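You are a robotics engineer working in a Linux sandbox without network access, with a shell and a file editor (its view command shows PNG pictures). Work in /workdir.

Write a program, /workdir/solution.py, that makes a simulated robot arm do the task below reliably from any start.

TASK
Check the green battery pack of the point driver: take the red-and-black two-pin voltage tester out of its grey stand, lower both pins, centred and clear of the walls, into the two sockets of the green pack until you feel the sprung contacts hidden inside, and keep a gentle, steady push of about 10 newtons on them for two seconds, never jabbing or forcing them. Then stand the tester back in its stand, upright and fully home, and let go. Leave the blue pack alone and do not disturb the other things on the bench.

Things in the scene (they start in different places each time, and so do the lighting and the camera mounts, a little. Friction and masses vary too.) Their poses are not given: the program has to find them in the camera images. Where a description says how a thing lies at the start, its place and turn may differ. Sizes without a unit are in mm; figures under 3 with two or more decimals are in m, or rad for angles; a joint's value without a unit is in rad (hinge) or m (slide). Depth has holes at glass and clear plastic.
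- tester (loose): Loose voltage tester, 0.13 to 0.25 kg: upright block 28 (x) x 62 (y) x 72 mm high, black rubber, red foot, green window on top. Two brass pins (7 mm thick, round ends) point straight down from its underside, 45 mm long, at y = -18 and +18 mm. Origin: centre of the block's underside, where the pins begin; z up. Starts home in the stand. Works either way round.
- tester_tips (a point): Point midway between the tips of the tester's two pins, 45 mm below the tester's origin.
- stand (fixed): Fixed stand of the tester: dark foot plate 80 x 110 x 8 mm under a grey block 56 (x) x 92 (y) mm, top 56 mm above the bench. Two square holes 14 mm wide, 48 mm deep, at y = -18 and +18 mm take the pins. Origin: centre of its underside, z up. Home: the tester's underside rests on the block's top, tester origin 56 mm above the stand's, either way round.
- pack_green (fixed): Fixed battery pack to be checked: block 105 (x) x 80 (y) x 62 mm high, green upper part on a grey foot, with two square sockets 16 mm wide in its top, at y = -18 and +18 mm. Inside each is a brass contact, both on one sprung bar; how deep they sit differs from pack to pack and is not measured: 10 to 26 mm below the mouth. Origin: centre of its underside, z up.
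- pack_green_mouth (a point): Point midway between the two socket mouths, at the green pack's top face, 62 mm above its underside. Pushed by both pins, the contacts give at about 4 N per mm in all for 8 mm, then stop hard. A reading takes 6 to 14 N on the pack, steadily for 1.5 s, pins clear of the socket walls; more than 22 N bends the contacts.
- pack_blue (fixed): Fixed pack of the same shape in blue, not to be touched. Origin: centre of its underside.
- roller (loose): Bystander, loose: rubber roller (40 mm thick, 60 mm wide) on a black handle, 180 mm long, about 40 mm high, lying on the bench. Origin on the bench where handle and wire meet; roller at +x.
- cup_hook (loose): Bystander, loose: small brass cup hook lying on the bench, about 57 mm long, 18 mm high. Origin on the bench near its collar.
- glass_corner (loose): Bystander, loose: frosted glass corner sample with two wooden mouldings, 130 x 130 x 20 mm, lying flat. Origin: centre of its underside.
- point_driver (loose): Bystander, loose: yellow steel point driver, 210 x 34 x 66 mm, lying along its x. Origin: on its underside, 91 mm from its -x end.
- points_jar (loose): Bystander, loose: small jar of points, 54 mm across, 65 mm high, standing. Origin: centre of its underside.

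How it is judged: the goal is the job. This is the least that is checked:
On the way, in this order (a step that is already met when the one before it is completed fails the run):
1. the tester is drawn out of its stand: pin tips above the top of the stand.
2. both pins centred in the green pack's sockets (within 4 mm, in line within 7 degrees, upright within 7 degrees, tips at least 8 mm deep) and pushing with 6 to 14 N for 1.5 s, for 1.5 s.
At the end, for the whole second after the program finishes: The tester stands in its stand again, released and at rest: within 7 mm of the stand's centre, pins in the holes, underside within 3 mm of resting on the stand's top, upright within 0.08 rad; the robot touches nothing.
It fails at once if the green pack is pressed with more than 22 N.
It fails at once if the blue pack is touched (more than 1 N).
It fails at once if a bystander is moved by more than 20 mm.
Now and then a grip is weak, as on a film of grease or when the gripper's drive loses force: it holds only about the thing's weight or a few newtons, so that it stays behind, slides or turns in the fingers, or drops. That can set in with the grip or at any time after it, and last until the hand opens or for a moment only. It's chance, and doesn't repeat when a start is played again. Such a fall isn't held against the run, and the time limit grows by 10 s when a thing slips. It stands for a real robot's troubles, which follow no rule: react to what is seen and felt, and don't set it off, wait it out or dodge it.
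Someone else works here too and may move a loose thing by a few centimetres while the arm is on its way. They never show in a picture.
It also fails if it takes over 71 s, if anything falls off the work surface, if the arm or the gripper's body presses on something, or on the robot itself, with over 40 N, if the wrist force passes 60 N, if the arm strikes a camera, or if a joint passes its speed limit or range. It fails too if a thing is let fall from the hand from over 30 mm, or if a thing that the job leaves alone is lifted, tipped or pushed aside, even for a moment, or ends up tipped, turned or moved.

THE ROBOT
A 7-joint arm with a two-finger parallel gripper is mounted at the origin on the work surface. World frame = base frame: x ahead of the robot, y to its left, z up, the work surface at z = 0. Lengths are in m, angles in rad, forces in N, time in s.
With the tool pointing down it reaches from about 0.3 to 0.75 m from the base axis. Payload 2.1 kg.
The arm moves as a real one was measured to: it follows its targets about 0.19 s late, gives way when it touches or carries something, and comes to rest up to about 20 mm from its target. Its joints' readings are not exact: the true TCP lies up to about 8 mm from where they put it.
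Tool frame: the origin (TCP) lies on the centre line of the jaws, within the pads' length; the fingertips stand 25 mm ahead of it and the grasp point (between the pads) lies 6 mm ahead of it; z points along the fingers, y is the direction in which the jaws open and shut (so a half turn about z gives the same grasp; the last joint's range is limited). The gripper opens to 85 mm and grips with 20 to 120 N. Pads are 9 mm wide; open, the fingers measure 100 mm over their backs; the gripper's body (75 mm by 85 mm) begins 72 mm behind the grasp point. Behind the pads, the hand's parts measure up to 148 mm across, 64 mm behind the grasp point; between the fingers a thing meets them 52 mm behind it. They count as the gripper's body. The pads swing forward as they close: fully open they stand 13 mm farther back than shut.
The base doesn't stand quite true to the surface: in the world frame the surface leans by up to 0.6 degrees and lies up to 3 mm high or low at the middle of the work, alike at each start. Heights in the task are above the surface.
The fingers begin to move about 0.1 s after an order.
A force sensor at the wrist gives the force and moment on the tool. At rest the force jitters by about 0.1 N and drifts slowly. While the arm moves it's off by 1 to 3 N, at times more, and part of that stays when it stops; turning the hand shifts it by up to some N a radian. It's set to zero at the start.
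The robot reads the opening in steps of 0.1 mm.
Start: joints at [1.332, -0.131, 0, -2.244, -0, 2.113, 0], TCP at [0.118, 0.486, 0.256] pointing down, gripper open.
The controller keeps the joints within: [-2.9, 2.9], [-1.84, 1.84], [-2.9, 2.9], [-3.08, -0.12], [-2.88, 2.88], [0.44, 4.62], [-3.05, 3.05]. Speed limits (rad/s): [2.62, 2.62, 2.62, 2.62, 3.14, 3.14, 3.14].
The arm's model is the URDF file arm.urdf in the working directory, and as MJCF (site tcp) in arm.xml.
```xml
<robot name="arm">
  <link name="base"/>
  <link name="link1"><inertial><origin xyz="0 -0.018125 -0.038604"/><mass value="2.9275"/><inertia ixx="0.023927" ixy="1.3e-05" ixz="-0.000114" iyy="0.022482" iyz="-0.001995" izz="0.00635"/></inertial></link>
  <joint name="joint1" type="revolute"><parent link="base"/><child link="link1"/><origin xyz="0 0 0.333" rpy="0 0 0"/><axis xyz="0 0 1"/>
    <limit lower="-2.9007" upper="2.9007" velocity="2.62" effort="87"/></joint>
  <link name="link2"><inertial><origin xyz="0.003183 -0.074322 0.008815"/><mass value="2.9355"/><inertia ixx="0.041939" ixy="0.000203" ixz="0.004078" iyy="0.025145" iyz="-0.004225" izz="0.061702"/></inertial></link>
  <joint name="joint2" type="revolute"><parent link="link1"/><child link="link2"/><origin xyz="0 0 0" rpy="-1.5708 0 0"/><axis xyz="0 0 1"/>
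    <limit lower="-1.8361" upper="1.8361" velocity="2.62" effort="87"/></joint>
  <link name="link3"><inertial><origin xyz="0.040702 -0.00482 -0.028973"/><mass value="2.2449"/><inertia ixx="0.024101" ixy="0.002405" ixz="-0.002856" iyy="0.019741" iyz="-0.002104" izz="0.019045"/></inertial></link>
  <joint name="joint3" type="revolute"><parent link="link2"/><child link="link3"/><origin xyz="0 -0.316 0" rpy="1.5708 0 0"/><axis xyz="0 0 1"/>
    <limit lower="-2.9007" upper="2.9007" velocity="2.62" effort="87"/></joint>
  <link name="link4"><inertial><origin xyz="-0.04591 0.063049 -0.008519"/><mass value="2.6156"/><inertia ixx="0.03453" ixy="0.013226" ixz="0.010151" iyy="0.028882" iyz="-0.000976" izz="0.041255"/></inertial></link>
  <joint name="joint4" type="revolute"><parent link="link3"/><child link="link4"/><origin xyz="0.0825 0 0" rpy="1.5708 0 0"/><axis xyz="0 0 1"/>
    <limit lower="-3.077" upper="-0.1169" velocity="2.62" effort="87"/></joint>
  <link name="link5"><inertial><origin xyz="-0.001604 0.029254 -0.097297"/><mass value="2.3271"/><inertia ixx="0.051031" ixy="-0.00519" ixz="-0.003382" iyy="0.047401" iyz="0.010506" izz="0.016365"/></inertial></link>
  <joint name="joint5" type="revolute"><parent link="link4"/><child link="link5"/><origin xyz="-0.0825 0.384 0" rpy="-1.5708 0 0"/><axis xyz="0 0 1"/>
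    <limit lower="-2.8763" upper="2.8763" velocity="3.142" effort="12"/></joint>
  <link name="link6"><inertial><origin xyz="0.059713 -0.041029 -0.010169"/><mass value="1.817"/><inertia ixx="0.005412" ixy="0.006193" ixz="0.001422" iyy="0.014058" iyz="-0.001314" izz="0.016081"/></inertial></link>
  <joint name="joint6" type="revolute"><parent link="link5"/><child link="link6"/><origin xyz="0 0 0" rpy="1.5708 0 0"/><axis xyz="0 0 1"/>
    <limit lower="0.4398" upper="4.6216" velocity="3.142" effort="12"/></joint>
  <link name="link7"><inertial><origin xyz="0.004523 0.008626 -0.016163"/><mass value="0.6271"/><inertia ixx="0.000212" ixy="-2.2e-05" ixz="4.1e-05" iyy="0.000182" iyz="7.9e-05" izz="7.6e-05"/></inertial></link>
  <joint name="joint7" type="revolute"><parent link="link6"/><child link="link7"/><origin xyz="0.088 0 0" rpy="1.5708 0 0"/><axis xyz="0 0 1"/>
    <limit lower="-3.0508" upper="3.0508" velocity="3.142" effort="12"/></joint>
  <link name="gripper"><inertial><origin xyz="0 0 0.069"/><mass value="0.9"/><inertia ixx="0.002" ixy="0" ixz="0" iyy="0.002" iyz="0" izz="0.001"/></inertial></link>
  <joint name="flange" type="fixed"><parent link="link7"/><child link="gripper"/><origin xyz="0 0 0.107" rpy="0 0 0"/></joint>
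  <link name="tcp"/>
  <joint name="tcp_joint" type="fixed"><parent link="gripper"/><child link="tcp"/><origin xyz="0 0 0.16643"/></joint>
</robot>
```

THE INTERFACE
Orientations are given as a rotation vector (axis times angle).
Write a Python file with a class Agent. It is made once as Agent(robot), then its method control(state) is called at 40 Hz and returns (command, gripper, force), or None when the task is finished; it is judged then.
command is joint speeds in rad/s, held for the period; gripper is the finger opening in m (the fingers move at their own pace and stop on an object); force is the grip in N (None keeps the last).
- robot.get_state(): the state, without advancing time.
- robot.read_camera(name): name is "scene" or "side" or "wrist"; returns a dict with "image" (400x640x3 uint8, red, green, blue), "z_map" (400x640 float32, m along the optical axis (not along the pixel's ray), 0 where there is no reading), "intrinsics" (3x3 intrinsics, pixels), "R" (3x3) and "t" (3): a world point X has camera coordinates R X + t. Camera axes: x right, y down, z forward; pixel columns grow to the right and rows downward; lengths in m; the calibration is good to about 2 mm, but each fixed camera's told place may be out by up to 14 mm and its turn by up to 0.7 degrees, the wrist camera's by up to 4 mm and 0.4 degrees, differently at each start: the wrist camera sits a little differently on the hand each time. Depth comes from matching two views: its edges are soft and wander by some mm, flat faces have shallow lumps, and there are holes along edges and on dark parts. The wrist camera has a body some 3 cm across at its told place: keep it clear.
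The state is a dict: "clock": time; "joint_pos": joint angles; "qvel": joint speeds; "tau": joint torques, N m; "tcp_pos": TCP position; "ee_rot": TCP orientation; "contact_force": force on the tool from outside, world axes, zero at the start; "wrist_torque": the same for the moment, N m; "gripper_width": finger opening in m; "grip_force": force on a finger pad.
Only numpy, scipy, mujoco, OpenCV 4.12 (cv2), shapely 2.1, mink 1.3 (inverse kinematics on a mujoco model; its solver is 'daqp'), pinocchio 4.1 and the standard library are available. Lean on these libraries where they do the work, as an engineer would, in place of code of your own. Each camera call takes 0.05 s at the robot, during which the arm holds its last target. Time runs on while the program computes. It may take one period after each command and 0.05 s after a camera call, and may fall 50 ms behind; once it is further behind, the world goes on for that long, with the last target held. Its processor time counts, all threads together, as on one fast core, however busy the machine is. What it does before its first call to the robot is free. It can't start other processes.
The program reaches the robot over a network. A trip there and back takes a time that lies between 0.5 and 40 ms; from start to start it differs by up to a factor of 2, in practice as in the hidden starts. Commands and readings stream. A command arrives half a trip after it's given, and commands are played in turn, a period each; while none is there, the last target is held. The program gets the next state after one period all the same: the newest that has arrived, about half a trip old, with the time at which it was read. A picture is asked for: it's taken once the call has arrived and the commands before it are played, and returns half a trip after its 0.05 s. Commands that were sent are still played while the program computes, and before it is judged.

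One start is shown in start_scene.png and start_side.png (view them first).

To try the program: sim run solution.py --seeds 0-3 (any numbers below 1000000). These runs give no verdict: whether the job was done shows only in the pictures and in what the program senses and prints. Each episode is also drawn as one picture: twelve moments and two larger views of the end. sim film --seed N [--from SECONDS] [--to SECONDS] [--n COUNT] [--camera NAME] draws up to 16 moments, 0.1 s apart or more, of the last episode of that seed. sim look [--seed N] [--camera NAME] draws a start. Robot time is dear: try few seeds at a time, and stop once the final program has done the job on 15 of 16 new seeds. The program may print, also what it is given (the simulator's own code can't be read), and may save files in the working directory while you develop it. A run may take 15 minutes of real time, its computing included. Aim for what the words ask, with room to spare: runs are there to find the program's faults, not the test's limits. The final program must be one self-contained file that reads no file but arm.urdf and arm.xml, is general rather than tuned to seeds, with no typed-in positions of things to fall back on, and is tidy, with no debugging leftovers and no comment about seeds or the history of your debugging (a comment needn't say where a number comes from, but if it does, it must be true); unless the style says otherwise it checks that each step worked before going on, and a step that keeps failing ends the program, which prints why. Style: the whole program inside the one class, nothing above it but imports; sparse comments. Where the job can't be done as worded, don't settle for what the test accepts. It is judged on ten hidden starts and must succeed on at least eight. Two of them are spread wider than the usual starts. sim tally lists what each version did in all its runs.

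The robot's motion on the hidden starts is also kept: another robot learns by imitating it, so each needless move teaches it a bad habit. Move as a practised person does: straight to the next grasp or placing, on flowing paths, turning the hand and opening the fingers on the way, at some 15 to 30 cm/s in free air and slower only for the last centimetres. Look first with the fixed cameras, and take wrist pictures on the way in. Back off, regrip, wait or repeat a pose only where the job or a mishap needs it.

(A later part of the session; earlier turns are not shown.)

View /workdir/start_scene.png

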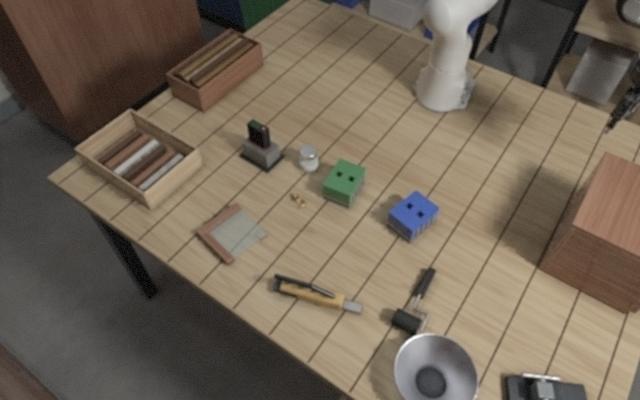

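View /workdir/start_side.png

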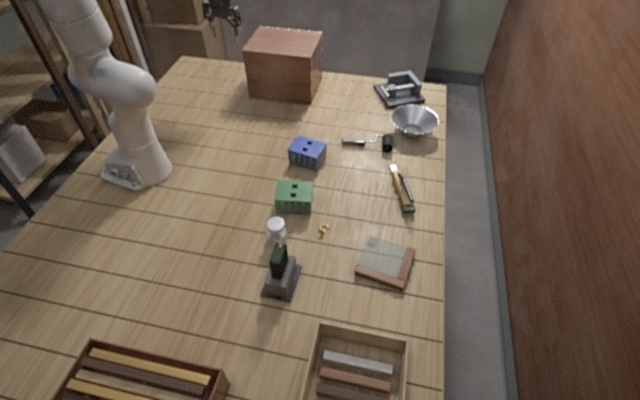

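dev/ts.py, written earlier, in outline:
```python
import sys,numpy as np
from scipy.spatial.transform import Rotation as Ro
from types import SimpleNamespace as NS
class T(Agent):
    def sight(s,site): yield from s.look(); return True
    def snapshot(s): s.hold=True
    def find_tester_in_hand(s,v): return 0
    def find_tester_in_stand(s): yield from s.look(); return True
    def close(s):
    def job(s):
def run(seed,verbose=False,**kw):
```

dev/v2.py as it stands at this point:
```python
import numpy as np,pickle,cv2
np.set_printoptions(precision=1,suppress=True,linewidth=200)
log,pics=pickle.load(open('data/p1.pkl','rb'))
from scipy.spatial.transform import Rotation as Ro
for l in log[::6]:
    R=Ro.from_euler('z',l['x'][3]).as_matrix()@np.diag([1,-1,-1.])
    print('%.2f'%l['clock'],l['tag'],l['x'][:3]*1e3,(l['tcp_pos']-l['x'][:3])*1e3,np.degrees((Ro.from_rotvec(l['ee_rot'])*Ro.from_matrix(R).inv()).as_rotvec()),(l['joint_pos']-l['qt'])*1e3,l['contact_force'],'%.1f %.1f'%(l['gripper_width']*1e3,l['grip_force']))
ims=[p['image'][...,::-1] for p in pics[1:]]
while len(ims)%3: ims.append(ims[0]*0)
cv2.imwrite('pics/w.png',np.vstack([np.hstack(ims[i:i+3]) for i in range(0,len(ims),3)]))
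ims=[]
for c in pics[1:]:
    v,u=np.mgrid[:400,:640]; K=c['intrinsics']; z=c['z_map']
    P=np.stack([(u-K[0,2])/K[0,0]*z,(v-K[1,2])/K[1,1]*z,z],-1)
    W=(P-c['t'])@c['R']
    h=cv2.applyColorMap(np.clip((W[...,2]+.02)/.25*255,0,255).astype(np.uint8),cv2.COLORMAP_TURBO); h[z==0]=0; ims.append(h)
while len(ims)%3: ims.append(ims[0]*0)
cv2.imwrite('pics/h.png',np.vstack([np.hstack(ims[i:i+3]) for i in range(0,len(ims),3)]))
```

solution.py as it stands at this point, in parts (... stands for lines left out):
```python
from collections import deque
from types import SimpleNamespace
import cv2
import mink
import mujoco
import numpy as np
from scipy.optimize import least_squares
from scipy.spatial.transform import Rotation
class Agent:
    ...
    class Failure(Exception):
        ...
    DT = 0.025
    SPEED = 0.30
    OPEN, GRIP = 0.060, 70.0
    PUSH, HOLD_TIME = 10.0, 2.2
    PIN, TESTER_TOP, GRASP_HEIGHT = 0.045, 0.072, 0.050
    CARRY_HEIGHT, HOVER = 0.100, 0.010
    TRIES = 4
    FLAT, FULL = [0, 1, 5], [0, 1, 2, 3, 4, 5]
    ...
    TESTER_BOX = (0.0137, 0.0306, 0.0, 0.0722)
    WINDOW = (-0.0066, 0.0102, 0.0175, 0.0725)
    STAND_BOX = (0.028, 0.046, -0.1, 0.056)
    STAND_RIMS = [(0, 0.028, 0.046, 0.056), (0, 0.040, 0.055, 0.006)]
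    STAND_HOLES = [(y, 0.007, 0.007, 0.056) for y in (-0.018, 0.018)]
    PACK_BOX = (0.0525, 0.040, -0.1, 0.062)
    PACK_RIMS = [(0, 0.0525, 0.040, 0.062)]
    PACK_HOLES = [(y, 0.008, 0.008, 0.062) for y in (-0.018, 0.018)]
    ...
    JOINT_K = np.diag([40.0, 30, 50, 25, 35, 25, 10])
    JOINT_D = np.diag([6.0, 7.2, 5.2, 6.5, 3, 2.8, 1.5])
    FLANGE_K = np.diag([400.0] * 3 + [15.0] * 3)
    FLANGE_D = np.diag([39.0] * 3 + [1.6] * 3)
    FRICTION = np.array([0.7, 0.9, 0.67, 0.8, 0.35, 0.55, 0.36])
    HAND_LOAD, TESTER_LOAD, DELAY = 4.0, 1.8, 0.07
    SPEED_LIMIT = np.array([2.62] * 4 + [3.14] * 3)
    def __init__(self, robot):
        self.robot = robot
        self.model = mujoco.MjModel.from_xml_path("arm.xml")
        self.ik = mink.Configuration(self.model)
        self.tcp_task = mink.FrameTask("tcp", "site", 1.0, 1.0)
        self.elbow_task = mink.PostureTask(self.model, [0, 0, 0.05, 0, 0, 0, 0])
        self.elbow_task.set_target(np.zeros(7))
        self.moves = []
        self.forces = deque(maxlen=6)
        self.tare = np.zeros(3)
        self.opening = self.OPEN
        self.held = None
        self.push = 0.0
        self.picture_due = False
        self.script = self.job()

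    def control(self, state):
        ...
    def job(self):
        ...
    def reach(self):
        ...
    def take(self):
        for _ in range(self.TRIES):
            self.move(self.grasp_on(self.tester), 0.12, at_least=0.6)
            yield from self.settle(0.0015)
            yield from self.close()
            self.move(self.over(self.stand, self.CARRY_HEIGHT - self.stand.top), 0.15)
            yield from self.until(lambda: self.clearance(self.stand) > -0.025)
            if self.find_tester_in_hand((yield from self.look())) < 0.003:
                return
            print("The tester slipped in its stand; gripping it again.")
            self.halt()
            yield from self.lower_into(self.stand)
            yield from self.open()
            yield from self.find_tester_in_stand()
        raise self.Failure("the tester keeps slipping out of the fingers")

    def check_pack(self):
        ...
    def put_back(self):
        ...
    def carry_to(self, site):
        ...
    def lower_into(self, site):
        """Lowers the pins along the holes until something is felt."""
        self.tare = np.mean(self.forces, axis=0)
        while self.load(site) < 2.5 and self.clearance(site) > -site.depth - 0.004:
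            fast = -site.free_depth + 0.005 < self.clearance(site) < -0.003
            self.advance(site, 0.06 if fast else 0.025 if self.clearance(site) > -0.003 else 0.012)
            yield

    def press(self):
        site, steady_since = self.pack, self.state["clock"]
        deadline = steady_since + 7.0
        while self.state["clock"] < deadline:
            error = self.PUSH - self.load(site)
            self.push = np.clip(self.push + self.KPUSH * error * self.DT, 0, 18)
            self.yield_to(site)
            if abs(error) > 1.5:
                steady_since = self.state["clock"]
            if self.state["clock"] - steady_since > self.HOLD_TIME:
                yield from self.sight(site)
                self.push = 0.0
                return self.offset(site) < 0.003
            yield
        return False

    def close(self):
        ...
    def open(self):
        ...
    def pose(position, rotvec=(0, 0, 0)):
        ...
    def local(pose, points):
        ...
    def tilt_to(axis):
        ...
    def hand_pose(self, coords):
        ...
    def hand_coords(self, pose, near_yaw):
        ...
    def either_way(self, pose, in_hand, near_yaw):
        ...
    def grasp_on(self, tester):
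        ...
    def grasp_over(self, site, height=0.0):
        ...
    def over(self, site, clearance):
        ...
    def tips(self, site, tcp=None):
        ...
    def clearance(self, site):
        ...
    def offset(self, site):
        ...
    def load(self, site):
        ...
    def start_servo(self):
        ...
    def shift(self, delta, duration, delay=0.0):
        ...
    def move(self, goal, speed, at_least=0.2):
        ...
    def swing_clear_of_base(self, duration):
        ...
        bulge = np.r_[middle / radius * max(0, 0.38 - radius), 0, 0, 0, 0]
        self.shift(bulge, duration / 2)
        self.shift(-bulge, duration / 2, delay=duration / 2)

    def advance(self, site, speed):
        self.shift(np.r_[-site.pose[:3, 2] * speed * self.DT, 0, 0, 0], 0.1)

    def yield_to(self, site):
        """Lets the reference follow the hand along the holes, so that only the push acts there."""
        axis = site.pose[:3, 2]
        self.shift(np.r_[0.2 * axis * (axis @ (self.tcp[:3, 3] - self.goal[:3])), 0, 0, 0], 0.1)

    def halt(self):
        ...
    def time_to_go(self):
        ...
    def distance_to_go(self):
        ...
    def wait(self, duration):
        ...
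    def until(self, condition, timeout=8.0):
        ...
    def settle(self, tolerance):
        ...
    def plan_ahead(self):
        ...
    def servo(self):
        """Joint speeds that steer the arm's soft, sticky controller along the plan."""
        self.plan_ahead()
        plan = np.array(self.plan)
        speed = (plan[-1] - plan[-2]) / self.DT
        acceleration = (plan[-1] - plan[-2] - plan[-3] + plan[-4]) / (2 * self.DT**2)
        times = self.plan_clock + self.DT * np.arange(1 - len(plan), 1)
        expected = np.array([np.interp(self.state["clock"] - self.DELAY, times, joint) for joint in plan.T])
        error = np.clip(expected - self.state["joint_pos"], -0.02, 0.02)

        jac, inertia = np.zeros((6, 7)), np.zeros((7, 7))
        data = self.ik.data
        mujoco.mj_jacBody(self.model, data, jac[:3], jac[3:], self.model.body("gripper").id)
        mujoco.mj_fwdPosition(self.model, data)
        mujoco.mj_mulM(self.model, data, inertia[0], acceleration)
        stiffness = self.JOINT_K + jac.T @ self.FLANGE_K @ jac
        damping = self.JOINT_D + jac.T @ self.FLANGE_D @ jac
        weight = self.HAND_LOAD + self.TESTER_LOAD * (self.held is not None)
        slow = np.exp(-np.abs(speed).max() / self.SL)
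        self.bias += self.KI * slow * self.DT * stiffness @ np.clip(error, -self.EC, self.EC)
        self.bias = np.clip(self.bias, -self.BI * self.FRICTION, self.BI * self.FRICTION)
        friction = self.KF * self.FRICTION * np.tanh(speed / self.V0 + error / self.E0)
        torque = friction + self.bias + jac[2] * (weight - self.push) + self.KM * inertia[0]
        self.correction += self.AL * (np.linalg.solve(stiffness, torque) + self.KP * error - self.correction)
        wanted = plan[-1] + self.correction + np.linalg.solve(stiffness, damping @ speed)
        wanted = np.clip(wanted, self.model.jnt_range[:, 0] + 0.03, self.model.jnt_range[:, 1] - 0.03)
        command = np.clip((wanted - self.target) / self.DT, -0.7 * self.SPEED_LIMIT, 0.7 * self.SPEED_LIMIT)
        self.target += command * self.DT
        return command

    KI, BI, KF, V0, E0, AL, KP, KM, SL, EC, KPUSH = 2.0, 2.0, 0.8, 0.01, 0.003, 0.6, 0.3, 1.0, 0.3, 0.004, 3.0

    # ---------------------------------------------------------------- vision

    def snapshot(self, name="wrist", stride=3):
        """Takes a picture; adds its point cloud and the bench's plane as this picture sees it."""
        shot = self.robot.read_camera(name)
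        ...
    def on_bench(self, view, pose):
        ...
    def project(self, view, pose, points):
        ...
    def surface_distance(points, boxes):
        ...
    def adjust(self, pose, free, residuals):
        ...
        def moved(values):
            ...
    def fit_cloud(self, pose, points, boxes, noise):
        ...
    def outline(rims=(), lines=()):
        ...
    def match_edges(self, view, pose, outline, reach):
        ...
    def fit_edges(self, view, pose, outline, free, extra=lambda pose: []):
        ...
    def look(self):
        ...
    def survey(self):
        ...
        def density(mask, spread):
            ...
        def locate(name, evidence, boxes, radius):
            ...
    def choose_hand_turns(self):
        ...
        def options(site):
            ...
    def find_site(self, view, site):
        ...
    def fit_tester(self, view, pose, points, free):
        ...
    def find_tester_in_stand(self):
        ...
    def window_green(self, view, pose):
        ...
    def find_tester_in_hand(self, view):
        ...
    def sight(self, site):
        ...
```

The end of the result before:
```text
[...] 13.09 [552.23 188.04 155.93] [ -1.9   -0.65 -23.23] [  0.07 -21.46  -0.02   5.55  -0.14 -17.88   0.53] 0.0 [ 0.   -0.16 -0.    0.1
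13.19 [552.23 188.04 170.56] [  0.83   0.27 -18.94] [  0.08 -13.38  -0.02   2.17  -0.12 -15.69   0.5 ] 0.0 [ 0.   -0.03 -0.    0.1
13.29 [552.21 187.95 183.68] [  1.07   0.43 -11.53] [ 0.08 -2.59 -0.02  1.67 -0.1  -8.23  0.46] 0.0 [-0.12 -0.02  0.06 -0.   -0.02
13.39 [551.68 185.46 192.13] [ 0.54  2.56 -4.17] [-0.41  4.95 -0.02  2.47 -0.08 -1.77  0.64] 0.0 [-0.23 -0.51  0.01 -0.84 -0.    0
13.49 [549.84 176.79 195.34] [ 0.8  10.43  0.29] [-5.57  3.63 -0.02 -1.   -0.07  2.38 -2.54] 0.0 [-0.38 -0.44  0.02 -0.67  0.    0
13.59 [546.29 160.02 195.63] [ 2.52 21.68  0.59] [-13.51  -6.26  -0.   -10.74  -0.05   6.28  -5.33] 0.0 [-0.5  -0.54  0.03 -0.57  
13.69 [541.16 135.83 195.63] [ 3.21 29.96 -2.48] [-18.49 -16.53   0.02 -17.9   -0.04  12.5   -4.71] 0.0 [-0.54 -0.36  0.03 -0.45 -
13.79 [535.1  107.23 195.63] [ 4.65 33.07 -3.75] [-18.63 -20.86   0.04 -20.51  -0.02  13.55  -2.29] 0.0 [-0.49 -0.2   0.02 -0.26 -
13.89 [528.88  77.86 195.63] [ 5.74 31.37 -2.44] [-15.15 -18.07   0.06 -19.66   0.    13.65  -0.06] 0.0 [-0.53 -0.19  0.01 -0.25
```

```bash
cd /workdir; python - <<'E'
s=open('solution.py').read()
a=s.index("    def yield_to"); b=s.index("    def halt")
s=s[:a]+s[b:]
s=s.replace("            self.yield_to(site)\n","")
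s=s.replace('''                self.push = 0.0
                return self.offset''','''                while self.push > 0:
                    self.push = max(0, self.push - 25 * self.DT)
                    yield
                return self.offset''')
s=s.replace('''        stiffness = self.JOINT_K''','''        if self.push > 0:
            error -= np.linalg.pinv(jac)[:, 2] * (jac[2] @ error)
        stiffness = self.JOINT_K''')
s=s.replace("self.DT, 0, 0, 0], 0.1)","self.DT, 0, 0, 0], self.SM)").replace("EC, KPUSH = ","EC, KPUSH, SM = ").replace("0.004, 3.0","0.004, 3.0, 0.2")
s=s.replace("self.settle(0.0015)","self.settle(0.003)")
s=s.replace('''            fast = -site.free_depth + 0.005 < self.clearance(site) < -0.003
            self.advance(site, 0.06 if fast else 0.025 if self.clearance(site) > -0.003 else 0.012)
''','''            height = self.clearance(site)
            self.advance(site, min(0.025 + 4 * max(0, -height), 0.012 + 1.8 * max(0, height + site.free_depth - 0.006)))
''')
s=s.replace("(plan[-1] - plan[-2] - plan[-3] + plan[-4]) / (2 * self.DT**2)","(plan[-1] - plan[-3] - plan[-3] + plan[-5]) / (4 * self.DT**2)")
open('solution.py','w').write(s)
E
cat > dev/tune.py <<'E'
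import sys,numpy as np; sys.path.insert(0,'dev'); import ts
from multiprocessing import Pool
base=dict(KI=3,BI=2,KF=.8,V0=.012,E0=.003,AL=.5,KP=.5,KM=.7,SL=.4,EC=.004,KPUSH=2.5,SM=.2)
def job(k):
    r=np.array([ts.run(s,**k) for s in range(5)]); m=r.mean(0)
    return .4*m[0]+m[2]+m[3]+.5*(r.max(0)[2]+r.max(0)[3])+m[5]+max(0,r.max(0)[4]-10.7),k,m,r.max(0)
rng=np.random.default_rng(0)
with Pool(4) as p:
    for g in range(7):
        c=[base]+[{k:float(min(v*np.exp(rng.normal(0,.3)),1 if k in('AL','KM') else .95 if k=='KF' else 99)) for k,v in base.items()} for i in range(19)]
        o=sorted(p.map(job,c),key=lambda x:x[0]); base={k:round(float(np.exp(np.mean([np.log(x[1][k]) for x in o[:4]]))),4) for k in base}
        print(o[0][0],o[0][2:],base,flush=True)
E
export OMP_NUM_THREADS=1 OPENBLAS_NUM_THREADS=1; time python dev/tune.py
```

```text
16.02832993199725 (array([17.62,  2.39,  2.44,  1.79,  9.99,  2.13]), array([18.65,  2.93,  3.18,  2.06, 10.03,  2.42])) {'KI': 2.2269, 'BI': 1.8072, 'KF': 0.7371, 'V0': 0.0102, 'E0': 0.0027, 'AL': 0.5716, 'KP': 0.5295, 'KM': 0.8547, 'SL': 0.4265, 'EC': 0.0047, 'KPUSH': 2.158, 'SM': 0.212}
15.266548173820956 (array([18.05,  2.03,  2.23,  1.8 , 10.  ,  1.73]), array([20.04,  2.49,  2.45,  2.11, 10.05,  2.08])) {'KI': 2.3704, 'BI': 1.5178, 'KF': 0.6392, 'V0': 0.0112, 'E0': 0.0025, 'AL': 0.5969, 'KP': 0.4963, 'KM': 0.8241, 'SL': 0.3047, 'EC': 0.0049, 'KPUSH': 1.9053, 'SM': 0.2158}
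15.86142203770381 (array([18.5 ,  2.49,  2.1 ,  2.15, 10.02,  1.66]), array([20.24,  2.78,  2.62,  2.47, 10.05,  1.96])) {'KI': 2.2154, 'BI': 1.7448, 'KF': 0.6827, 'V0': 0.009, 'E0': 0.0029, 'AL': 0.6159, 'KP': 0.5223, 'KM': 0.8644, 'SL': 0.2964, 'EC': 0.0045, 'KPUSH': 1.6779, 'SM': 0.2355}
16.20002033763459 (array([18.3 ,  2.24,  2.43,  1.9 , 10.04,  1.82]), array([19.89,  2.69,  3.4 ,  2.05, 10.1 ,  2.12])) {'KI': 1.988, 'BI': 1.6274, 'KF': 0.7176, 'V0': 0.0093, 'E0': 0.0023, 'AL': 0.7035, 'KP': 0.5685, 'KM': 0.955, 'SL': 0.4168, 'EC': 0.0044, 'KPUSH': 1.8063, 'SM': 0.2233}
15.649996743812503 (array([18.08,  2.71,  1.96,  1.93,  9.99,  2.12]), array([20.52,  2.94,  2.38,  2.42, 10.  ,  2.54])) {'KI': 1.6815, 'BI': 1.3205, 'KF': 0.7263, 'V0': 0.0072, 'E0': 0.0023, 'AL': 0.6814, 'KP': 0.5037, 'KM': 0.7334, 'SL': 0.5417, 'EC': 0.0046, 'KPUSH': 1.911, 'SM': 0.2425}
15.256996712796958 (array([18.42,  2.07,  1.83,  2.01, 10.02,  1.86]), array([20.39,  2.23,  2.1 ,  2.25, 10.04,  2.16])) {'KI': 1.6379, 'BI': 1.3574, 'KF': 0.8883, 'V0': 0.0078, 'E0': 0.0025, 'AL': 0.6162, 'KP': 0.4227, 'KM': 0.904, 'SL': 0.5017, 'EC': 0.0046, 'KPUSH': 1.9692, 'SM': 0.1975}
15.762924377982744 (array([17.69,  2.29,  2.27,  1.84, 10.01,  2.26]), array([19.14,  2.96,  2.46,  2.16, 10.13,  2.67])) {'KI': 1.758, 'BI': 1.4001, 'KF': 0.7893, 'V0': 0.0072, 'E0': 0.0025, 'AL': 0.6471, 'KP': 0.5215, 'KM': 0.8259, 'SL': 0.5708, 'EC': 0.0039, 'KPUSH': 2.2824, 'SM': 0.2281}

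real	3m2.875s
user	10m18.344s
sys	0m0.232s
```

```bash
cd /workdir; sed -i 's/^    KI, BI, KF.*/    KI, BI, KF, V0, E0, AL, KP, KM, SL, EC, KPUSH, SM = 2.0, 1.6, 0.75, 0.009, 0.0025, 0.6, 0.5, 0.85, 0.45, 0.0045, 2.2, 0.22/' solution.py
cat > dev/dbg.py <<'E'
import sys,os,pickle,time,traceback,numpy as np
sys.path.insert(0,'/workdir')
import solution
from scipy.spatial.transform import Rotation as Ro
np.set_printoptions(precision=1,suppress=True,linewidth=200)
def show(T): return np.r_[T[:3,3]*1e3,Ro.from_matrix(T[:3,:3]).as_euler('xyz',True)]
class Rec:
    def __init__(s,r,a): s.r=r; s.a=a; s.pics=[]
    def get_state(s): return s.r.get_state()
    def read_camera(s,n):
        c=s.r.read_camera(n); s.pics.append(dict(c,name=n,st=s.a.state,held=s.a.held)); return c
class Agent(solution.Agent):
    def __init__(s,r):
        super().__init__(Rec(r,s)); s.L=[]; s.ev=[]; s.sup=[]
    def P(s,*a): s.ev.append(' '.join(['%.2f'%s.state['clock']]+[str(x) for x in a]))
    def stack(s):
        g=s.script; o=[]
        while g is not None and hasattr(g,'gi_code'): o.append(g.gi_code.co_name); g=g.gi_yieldfrom
        return '/'.join(o[1:])
    def control(s,st):
        try: o=super().control(st)
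        except Exception: traceback.print_exc(file=sys.stdout); o=None
        if o is None:
            f='/workdir/data/run_%d_%d.pkl'%(time.time()%1e6,os.getpid()); pickle.dump((s.L,s.robot.pics,s.ev),open(f,'wb')); print(f)
            return None
        e=dict(st,ref=s.ref.copy(),cmd=o[0],tag=s.stack(),push=s.push,tare=s.tare,open=o[1])
        if s.held is not None:
            si=min((s.stand,s.pack),key=s.offset); e['tips']=s.tips(si); e['site']=si.name
        s.L.append(e); return o
    def fit_edges(s,*k,**kw):
        o=super().fit_edges(*k,**kw); s.sup.append(int(o[1])); return o
    def find_site(s,v,site):
        b=site.pose; s.sup=[]; o=super().find_site(v,site); s.P('site',site.name,o,s.sup,show(site.pose),'d',(site.pose-b)[:3,3]*1e3, *(('tips',s.tips(site)*1e3) if s.held is not None else ())); return o
    def find_tester_in_hand(s,v):
        s.sup=[]; o=super().find_tester_in_hand(v); s.P('held %.1f'%(o*1e3),s.sup,*((show(s.held),(s.held@[0,0,-.045,1])[:3]*1e3) if s.held is not None else ())); return o
    def find_tester_in_stand(s):
        o=yield from super().find_tester_in_stand()
        s.P('tester',o,s.sup,show(np.linalg.inv(s.stand.pose)@s.tester) if o else ''); return o
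E
cat > dev/rep.py <<'E'
import sys,pickle,numpy as np
np.set_printoptions(precision=1,suppress=True,linewidth=200)
L,pics,ev=pickle.load(open(sys.argv[1],'rb'))
step=int(sys.argv[2]) if len(sys.argv)>2 else 0; t0,t1=map(float,sys.argv[3:5]) if len(sys.argv)>4 else (0,999)
out=[(float(e.split()[0]),'   * '+e) for e in ev]; last=None
for i,l in enumerate(L):
    tag=l['tag'].replace('/until','').replace('/look','').replace('/sight','').replace('/find_tester_in_stand','')
    if (step and i%step==0) or tag!=last:
        out.append((l['clock'],'%.2f %s p%s e%s tips%s F%s push %.1f w %.1f g %.0f'%(l['clock'],tag,l['tcp_pos']*1e3,(l['tcp_pos']-l['ref'][:3])*1e3,l.get('tips',np.zeros(0))*1e3,l['contact_force']-l['tare'],l['push'],l['gripper_width']*1e3,l['grip_force'])))
    last=tag
for t,s in sorted(out,key=lambda x:x[0]):
    if t0<=t<=t1: print(s)
E
sim run dev/dbg.py --seeds 1 | tee dev/out.txt; python dev/rep.py $(grep -o '/workdir/data/run.*pkl' dev/out.txt) 6
```

```text
seed 1: ran (8.26 s, 0.06 s of it while the program computed)
  peaks (forces smoothed over 0.04 s; joint_speed as a share of its limit): {'wrist_N': 22.89, 'joint_speed': 0.37}
  printed:
    The tester slipped in its stand; gripping it again.
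    Stopped: the fingers did not close on the tester
    /workdir/data/run_215525_3299.pkl
seed 1 drawn, picture: /workdir/pics/film_6_1.png
1 run
0.00  p[117.6 483.2 251.9] e[0. 0. 0.] tips[] F[0. 0. 0.] push 0.0 w 85.4 g 0
0.25 reach p[117.6 483.2 251.9] e[-7.2  9.  -0. ] tips[] F[ 0.   0.  -0.2] push 0.0 w 85.4 g 0
0.38 reach p[119.  482.5 252.1] e[-19.9  26.2   0.2] tips[] F[-3.5  2.4 -0.8] push 0.0 w 80.7 g 0
0.53 reach p[145.1 455.5 252.6] e[-19.3  31.3   0.7] tips[] F[-1.   3.6  0.5] push 0.0 w 60.4 g 0
0.68 reach p[182.7 411.2 255.9] e[-9.7 22.3  4.1] tips[] F[ 0.6  0.1 -1.1] push 0.0 w 60.0 g 0
0.82 reach p[208.  373.3 257.6] e[-12.4  19.8   5.7] tips[] F[ 0.4  0.  -0.3] push 0.0 w 60.0 g 0
0.97 reach p[230.  341.3 255.7] e[-18.4  23.1   3.8] tips[] F[ 1.4  0.7 -0.5] push 0.0 w 60.0 g 0
1.12 reach p[259.4 307.  254.1] e[-17.   24.1   2.2] tips[] F[ 0.1  1.1 -0.7] push 0.0 w 60.0 g 0
1.27 reach p[290.5 270.4 254.1] e[-13.9  22.9   2.2] tips[] F[1.9 2.2 0.8] push 0.0 w 60.0 g 0
1.43 reach p[318.3 234.7 254.5] e[-14.1  22.5   2.7] tips[] F[ 4.3  2.7 -0.5] push 0.0 w 60.0 g 0
1.57 reach p[343.3 198.7 254.3] e[-17.1  21.8   2.4] tips[] F[ 0.9  2.9 -1.5] push 0.0 w 60.0 g 0
1.73 reach p[370.3 163.  255. ] e[-18.1  21.5   3.1] tips[] F[ 0.1  1.6 -0.2] push 0.0 w 60.0 g 0
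   * 1.82 site stand True [108] [449.1  74.4   3.   -0.5  -1.2  23.1] d [4.6 3.6 3. ]
   * 1.82 tester False [108, 19] 
1.94 reach p[412.  112.  255.4] e[-14.7  18.6   5.3] tips[] F[ 4.3  3.2 -0.6] push 0.0 w 60.0 g 0
2.09 reach p[434.4  85.1 251.9] e[-6.5  8.8 16.3] tips[] F[3.4 1.6 0.6] push 0.0 w 60.0 g 0
2.24 reach p[446.2  72.7 232.7] e[ 1.4 -0.1 24.8] tips[] F[4.4 2.3 0.4] push 0.0 w 60.0 g 0
2.37 take/settle p[446.3  73.1 204.6] e[ 1.3 -0.6 19.5] tips[] F[2.6 2.8 0.3] push 0.0 w 60.0 g 0
   * 2.37 site stand True [170] [449.2  74.3   2.8  -0.6  -1.2  22.9] d [ 0.1 -0.1 -0.2]
   * 2.37 tester True [170, 38] [-0.4 -0.5 56.   0.   0.   1.2]
2.45 take/settle p[444.8  74.7 186.5] e[-0.3  0.5 10.8] tips[] F[ 1.3  1.6 -0.9] push 0.0 w 60.0 g 0
2.60 take/settle p[444.7  75.5 168.2] e[-0.5  1.1  3.2] tips[] F[ 1.3  2.8 -1.3] push 0.0 w 60.0 g 0
2.75 take/settle p[447.3  76.  166. ] e[ 1.8  1.7 12.8] tips[] F[1.8 2.5 0.8] push 0.0 w 60.0 g 0
2.90 take/settle p[448.   75.9 156.1] e[ 2.1  1.8 20.2] tips[] F[1.1 2.9 1.1] push 0.0 w 60.0 g 0
3.05 take/settle p[446.3  75.4 132.8] e[ 0.1  1.4 13. ] tips[] F[ 1.5  1.2 -1.1] push 0.0 w 60.0 g 0
3.20 take/settle p[446.2  75.3 113.9] e[-0.2  1.4  3.2] tips[] F[ 2.7  2.5 -1.8] push 0.0 w 60.0 g 0
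3.25 take/close p[446.6  75.4 110.6] e[0.2 1.5 1.2] tips[] F[ 2.4  3.1 -1.7] push 0.0 w 60.0 g 0
3.35 take/close p[447.2  75.3 108.6] e[ 0.7  1.4 -0.1] tips[] F[ 1.2  2.2 -0.5] push 0.0 w 60.0 g 0
3.50 take/close p[448.1  75.3 110. ] e[1.6 1.4 1.3] tips[] F[ 1.7  2.7 -0.4] push 0.0 w 40.4 g 0
3.60 take p[447.2  74.5 111. ] e[0.7 0.6 2.2] tips[ -0.4  -0.5 -45. ] F[-1.7  1.8  7.3] push 0.0 w 26.4 g 70
3.65 take p[446.9  74.2 111. ] e[0.4 0.4 2.1] tips[ -0.8  -0.7 -45. ] F[1.7 3.1 1.5] push 0.0 w 26.2 g 69
3.80 take p[447.   74.3 111.1] e[ 0.6  0.3 -2. ] tips[ -0.7  -0.7 -44.8] F[ 1.8  2.9 -1.9] push 0.0 w 26.2 g 69
3.95 take p[446.9  74.2 114.1] e[  0.6   0.1 -12. ] tips[ -0.8  -0.7 -41.9] F[ 1.   2.3 -4.6] push 0.0 w 26.2 g 69
4.10 take p[447.   74.1 129.3] e[  1.   -0.4 -17.5] tips[ -0.6  -1.  -26.6] F[ 1.4  2.7 -3.5] push 0.0 w 26.2 g 69
   * 4.15 held 5.8 [35] [   0.9    2.3   51.7 -179.7    2.6   91. ] [ 1.1  4.4 96.6]
4.15 take/lower_into p[447.2  74.1 137.3] e[  1.3  -0.5 -17. ] tips[  5.4   0.3 -18.1] F[ 0.5 -0.7  1. ] push 0.0 w 26.2 g 69
4.31 take/lower_into p[447.4  73.9 165.6] e[ 1.5 -0.7 13.2] tips[ 6.5 -0.5 10.2] F[ 1.8 -0.5  1.6] push 0.0 w 26.2 g 69
4.33 take/open p[447.6  73.9 169.1] e[ 1.7 -0.7 16.7] tips[] F[-0.1 -0.7  5.2] push 0.0 w 26.2 g 69
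4.46 take/open p[447.7  74.  168.2] e[ 1.7 -0.6 15.8] tips[] F[ 0.2 -0.2  3.3] push 0.0 w 27.6 g 12
4.56 take p[444.1  73.4 157.7] e[-1.8 -1.2  5.3] tips[] F[ 0.5 -0.3  3.5] push 0.0 w 42.1 g 0
   * 4.58 site stand True [123] [448.6  74.6   3.   -0.6  -1.2  22.9] d [-0.6  0.4  0.2]
   * 4.58 tester False [123, 10] 
4.58 take/settle p[443.7  73.3 155.5] e[-2.3 -1.2  3.1] tips[] F[ 0.1 -0.8  3.4] push 0.0 w 45.9 g 0
4.67 take/settle p[443.5  73.4 150. ] e[-2.4 -1.1 -1.7] tips[] F[ 0.5 -0.7  2.5] push 0.0 w 59.1 g 0
4.83 take/settle p[444.8  73.6 147.8] e[-1.4  0.2  4.6] tips[] F[0.7 0.2 3.6] push 0.0 w 60.0 g 0
4.97 take/settle p[448.6  74.2 142.7] e[ 1.9  2.9 16.4] tips[] F[1.3 3.1 9.3] push 0.0 w 60.0 g 3
5.12 take/settle p[458.5  77.1 134.7] e[11.5  7.5 22.1] tips[] F[ 1.6  6.3 17. ] push 0.0 w 60.0 g 6
5.28 take/settle p[462.4  79.1 130.9] e[15.2  9.9 21.8] tips[] F[ 1.7  7.2 18.1] push 0.0 w 60.0 g 6
5.42 take/settle p[462.4  79.  130.8] e[15.3  9.9 21.8] tips[] F[ 2.4  6.7 17.7] push 0.0 w 60.0 g 6
5.58 take/settle p[462.4  78.8 130.8] e[15.3  9.7 21.8] tips[] F[ 2.9  7.4 18.4] push 0.0 w 60.0 g 6
5.72 take/settle p[462.4  78.6 130.8] e[15.3  9.5 21.8] tips[] F[ 3.   7.9 18.8] push 0.0 w 60.1 g 7
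5.88 take/settle p[462.5  78.5 130.8] e[15.3  9.3 21.8] tips[] F[ 3.2  7.9 19. ] push 0.0 w 60.1 g 7
6.03 take/settle p[462.5  78.5 130.8] e[15.3  9.3 21.8] tips[] F[ 3.2  8.  18.9] push 0.0 w 60.1 g 7
6.15 take/close p[462.5  78.5 130.8] e[15.4  9.3 21.8] tips[] F[ 3.2  8.  19.1] push 0.0 w 60.1 g 7
6.17 take/close p[462.5  78.5 130.8] e[15.4  9.3 21.8] tips[] F[ 3.1  8.  19. ] push 0.0 w 60.1 g 7
6.33 take/close p[464.6  78.9 132.1] e[17.4  9.8 23.1] tips[] F[ 6.1 10.8 19.5] push 0.0 w 51.7 g 8
6.47 take/close p[471.9  80.3 137.8] e[24.7 11.2 28.8] tips[] F[ 9.6 11.1 20.7] push 0.0 w 29.3 g 8
6.62 take/close p[471.2  79.1 137.9] e[24.1 10.  28.9] tips[] F[ 6.8  6.9 22.3] push 0.0 w 7.1 g 25
6.78 take/close p[471.6  78.5 138.1] e[24.5  9.3 29. ] tips[] F[ 7.   7.5 22.6] push 0.0 w 0.2 g 12
6.92 take/close p[471.8  78.4 138.2] e[24.7  9.3 29.2] tips[] F[ 7.1  7.5 22.7] push 0.0 w 0.2 g 11
```

```bash
cd /workdir; cat > dev/pv.py <<'E'
import sys,pickle,numpy as np,cv2
L,pics,ev=pickle.load(open(sys.argv[1],'rb')); w=[p for p in pics if p['name']=='wrist'][1:]
if len(sys.argv)>2: w=w[int(sys.argv[2]):int(sys.argv[3])]
ims=[]
for p in w:
    im=cv2.resize(p['image'][60:380,170:450,::-1],None,fx=1.4,fy=1.4,interpolation=cv2.INTER_CUBIC); im=(255*(im/255.)**.7).astype(np.uint8); cv2.putText(im,'%.2f'%p['st']['clock'],(5,20),0,.7,(0,0,255),2); ims.append(im)
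while len(ims)%4: ims.append(ims[0]*0)
cv2.imwrite('pics/w.png',np.vstack([np.hstack(ims[i:i+4]) for i in range(0,len(ims),4)]))
E
python dev/pv.py data/run_215525_3299.pkl; python dev/rep.py data/run_215525_3299.pkl 1 3.4 4.4
```

View /workdir/pics/w.png

```text
3.40 take/close p[447.5  75.3 108.9] e[1.  1.4 0.1] tips[] F[1.8 2.4 0.1] push 0.0 w 55.3 g 0
3.42 take/close p[447.6  75.2 109.1] e[1.1 1.4 0.3] tips[] F[ 1.8  2.8 -0.3] push 0.0 w 51.6 g 0
3.45 take/close p[447.7  75.2 109.3] e[1.2 1.4 0.6] tips[] F[1.7 2.8 0.1] push 0.0 w 47.8 g 0
3.48 take/close p[447.9  75.2 109.6] e[1.4 1.4 0.9] tips[] F[ 1.9  2.6 -0.1] push 0.0 w 44.1 g 0
3.50 take/close p[448.1  75.3 110. ] e[1.6 1.4 1.3] tips[] F[ 1.7  2.7 -0.4] push 0.0 w 40.4 g 0
3.52 take/close p[448.1  75.2 110.4] e[1.6 1.4 1.7] tips[] F[-5.1  0.4  6.3] push 0.0 w 36.6 g 3
3.55 take/close p[447.6  75.  110.6] e[1.1 1.1 1.9] tips[] F[-0.8  1.9  1.6] push 0.0 w 32.8 g 1
3.58 take/close p[447.4  74.7 110.8] e[0.9 0.9 2.1] tips[] F[0.1 1.9 1.3] push 0.0 w 29.2 g 2
3.60 take p[447.2  74.5 111. ] e[0.7 0.6 2.2] tips[ -0.4  -0.5 -45. ] F[-1.7  1.8  7.3] push 0.0 w 26.4 g 70
3.62 take p[447.   74.3 111.1] e[0.6 0.5 2.3] tips[ -0.6  -0.6 -44.9] F[ 1.6  2.2 -1.8] push 0.0 w 26.2 g 69
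3.65 take p[446.9  74.2 111. ] e[0.4 0.4 2.1] tips[ -0.8  -0.7 -45. ] F[1.7 3.1 1.5] push 0.0 w 26.2 g 69
3.67 take p[446.9  74.3 111. ] e[0.4 0.4 1.9] tips[ -0.8  -0.6 -45. ] F[1.6 2.9 1.9] push 0.0 w 26.2 g 69
3.70 take p[446.9  74.2 111. ] e[0.5 0.4 1.5] tips[ -0.8  -0.7 -45. ] F[1.4 3.  1.5] push 0.0 w 26.2 g 69
3.73 take p[446.9  74.2 111. ] e[0.5 0.4 0.9] tips[ -0.8  -0.7 -45. ] F[1.5 3.  1.7] push 0.0 w 26.2 g 69
3.75 take p[447.   74.3 111. ] e[0.5 0.4 0.2] tips[ -0.7  -0.7 -44.9] F[1.4 3.1 1.1] push 0.0 w 26.2 g 69
3.77 take p[447.   74.3 111. ] e[ 0.6  0.3 -0.8] tips[ -0.7  -0.7 -44.9] F[1.2 2.9 0.3] push 0.0 w 26.2 g 69
3.80 take p[447.   74.3 111.1] e[ 0.6  0.3 -2. ] tips[ -0.7  -0.7 -44.8] F[ 1.8  2.9 -1.9] push 0.0 w 26.2 g 69
3.83 take p[447.1  74.3 111.2] e[ 0.7  0.3 -3.4] tips[ -0.6  -0.7 -44.8] F[ 1.7  2.5 -3.1] push 0.0 w 26.2 g 69
3.85 take p[447.1  74.3 111.3] e[ 0.7  0.3 -5. ] tips[ -0.6  -0.7 -44.6] F[ 1.8  2.7 -3.2] push 0.0 w 26.2 g 69
3.88 take p[447.   74.3 111.6] e[ 0.7  0.3 -6.8] tips[ -0.6  -0.7 -44.3] F[ 1.7  2.9 -3.5] push 0.0 w 26.2 g 69
3.90 take p[447.   74.2 112.1] e[ 0.7  0.2 -8.6] tips[ -0.6  -0.7 -43.8] F[ 1.4  2.7 -3.3] push 0.0 w 26.2 g 69
3.92 take p[447.   74.2 112.9] e[  0.7   0.1 -10.4] tips[ -0.7  -0.7 -43. ] F[ 1.3  2.5 -3.9] push 0.0 w 26.2 g 69
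3.95 take p[446.9  74.2 114.1] e[  0.6   0.1 -12. ] tips[ -0.8  -0.7 -41.9] F[ 1.   2.3 -4.6] push 0.0 w 26.2 g 69
3.98 take p[446.9  74.2 115.6] e[  0.6  -0.  -13.5] tips[ -0.8  -0.7 -40.3] F[ 0.9  2.7 -4.5] push 0.0 w 26.2 g 69
4.00 take p[446.8  74.2 117.5] e[  0.6  -0.1 -14.9] tips[ -0.9  -0.8 -38.4] F[ 1.4  2.8 -4.2] push 0.0 w 26.2 g 69
4.03 take p[446.8  74.2 119.9] e[  0.7  -0.1 -15.9] tips[ -0.9  -0.8 -36.1] F[ 0.6  2.8 -4. ] push 0.0 w 26.2 g 69
4.05 take p[446.8  74.2 122.6] e[  0.7  -0.2 -16.8] tips[ -0.9  -0.8 -33.3] F[ 1.9  3.3 -3.3] push 0.0 w 26.2 g 69
4.08 take p[446.9  74.1 125.8] e[  0.8  -0.3 -17.3] tips[ -0.8  -0.9 -30.2] F[ 1.6  3.2 -3.6] push 0.0 w 26.2 g 69
4.10 take p[447.   74.1 129.3] e[  1.   -0.4 -17.5] tips[ -0.6  -1.  -26.6] F[ 1.4  2.7 -3.5] push 0.0 w 26.2 g 69
4.12 take p[447.1  74.1 133.2] e[  1.2  -0.5 -21.2] tips[ -0.4  -1.1 -22.8] F[ 1.7  2.1 -3. ] push 0.0 w 26.2 g 69
   * 4.15 held 5.8 [35] [   0.9    2.3   51.7 -179.7    2.6   91. ] [ 1.1  4.4 96.6]
4.15 take/lower_into p[447.2  74.1 137.3] e[  1.3  -0.5 -17. ] tips[  5.4   0.3 -18.1] F[ 0.5 -0.7  1. ] push 0.0 w 26.2 g 69
4.23 take/lower_into p[447.1  73.9 152.1] e[ 1.2 -0.7 -1.8] tips[ 5.6 -0.1 -3.3] F[ 0.7 -0.7 -0.2] push 0.0 w 26.2 g 69
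4.26 take/lower_into p[447.1  73.9 156.8] e[ 1.2 -0.6  3.3] tips[ 5.7 -0.1  1.4] F[ 0.5 -1.4  1.3] push 0.0 w 26.2 g 69
4.28 take/lower_into p[447.2  73.9 161.3] e[ 1.3 -0.7  8.3] tips[ 6.  -0.3  5.9] F[0.6 0.2 1.4] push 0.0 w 26.2 g 69
4.31 take/lower_into p[447.4  73.9 165.6] e[ 1.5 -0.7 13.2] tips[ 6.5 -0.5 10.2] F[ 1.8 -0.5  1.6] push 0.0 w 26.2 g 69
4.33 take/open p[447.6  73.9 169.1] e[ 1.7 -0.7 16.7] tips[] F[-0.1 -0.7  5.2] push 0.0 w 26.2 g 69
4.36 take/open p[448.1  74.  171.5] e[ 2.2 -0.6 19.1] tips[] F[ 1.5 -0.4  6.5] push 0.0 w 26.2 g 69
4.38 take/open p[448.6  74.1 172.5] e[ 2.7 -0.5 20.1] tips[] F[0.3 0.1 5.5] push 0.0 w 26.2 g 69
```

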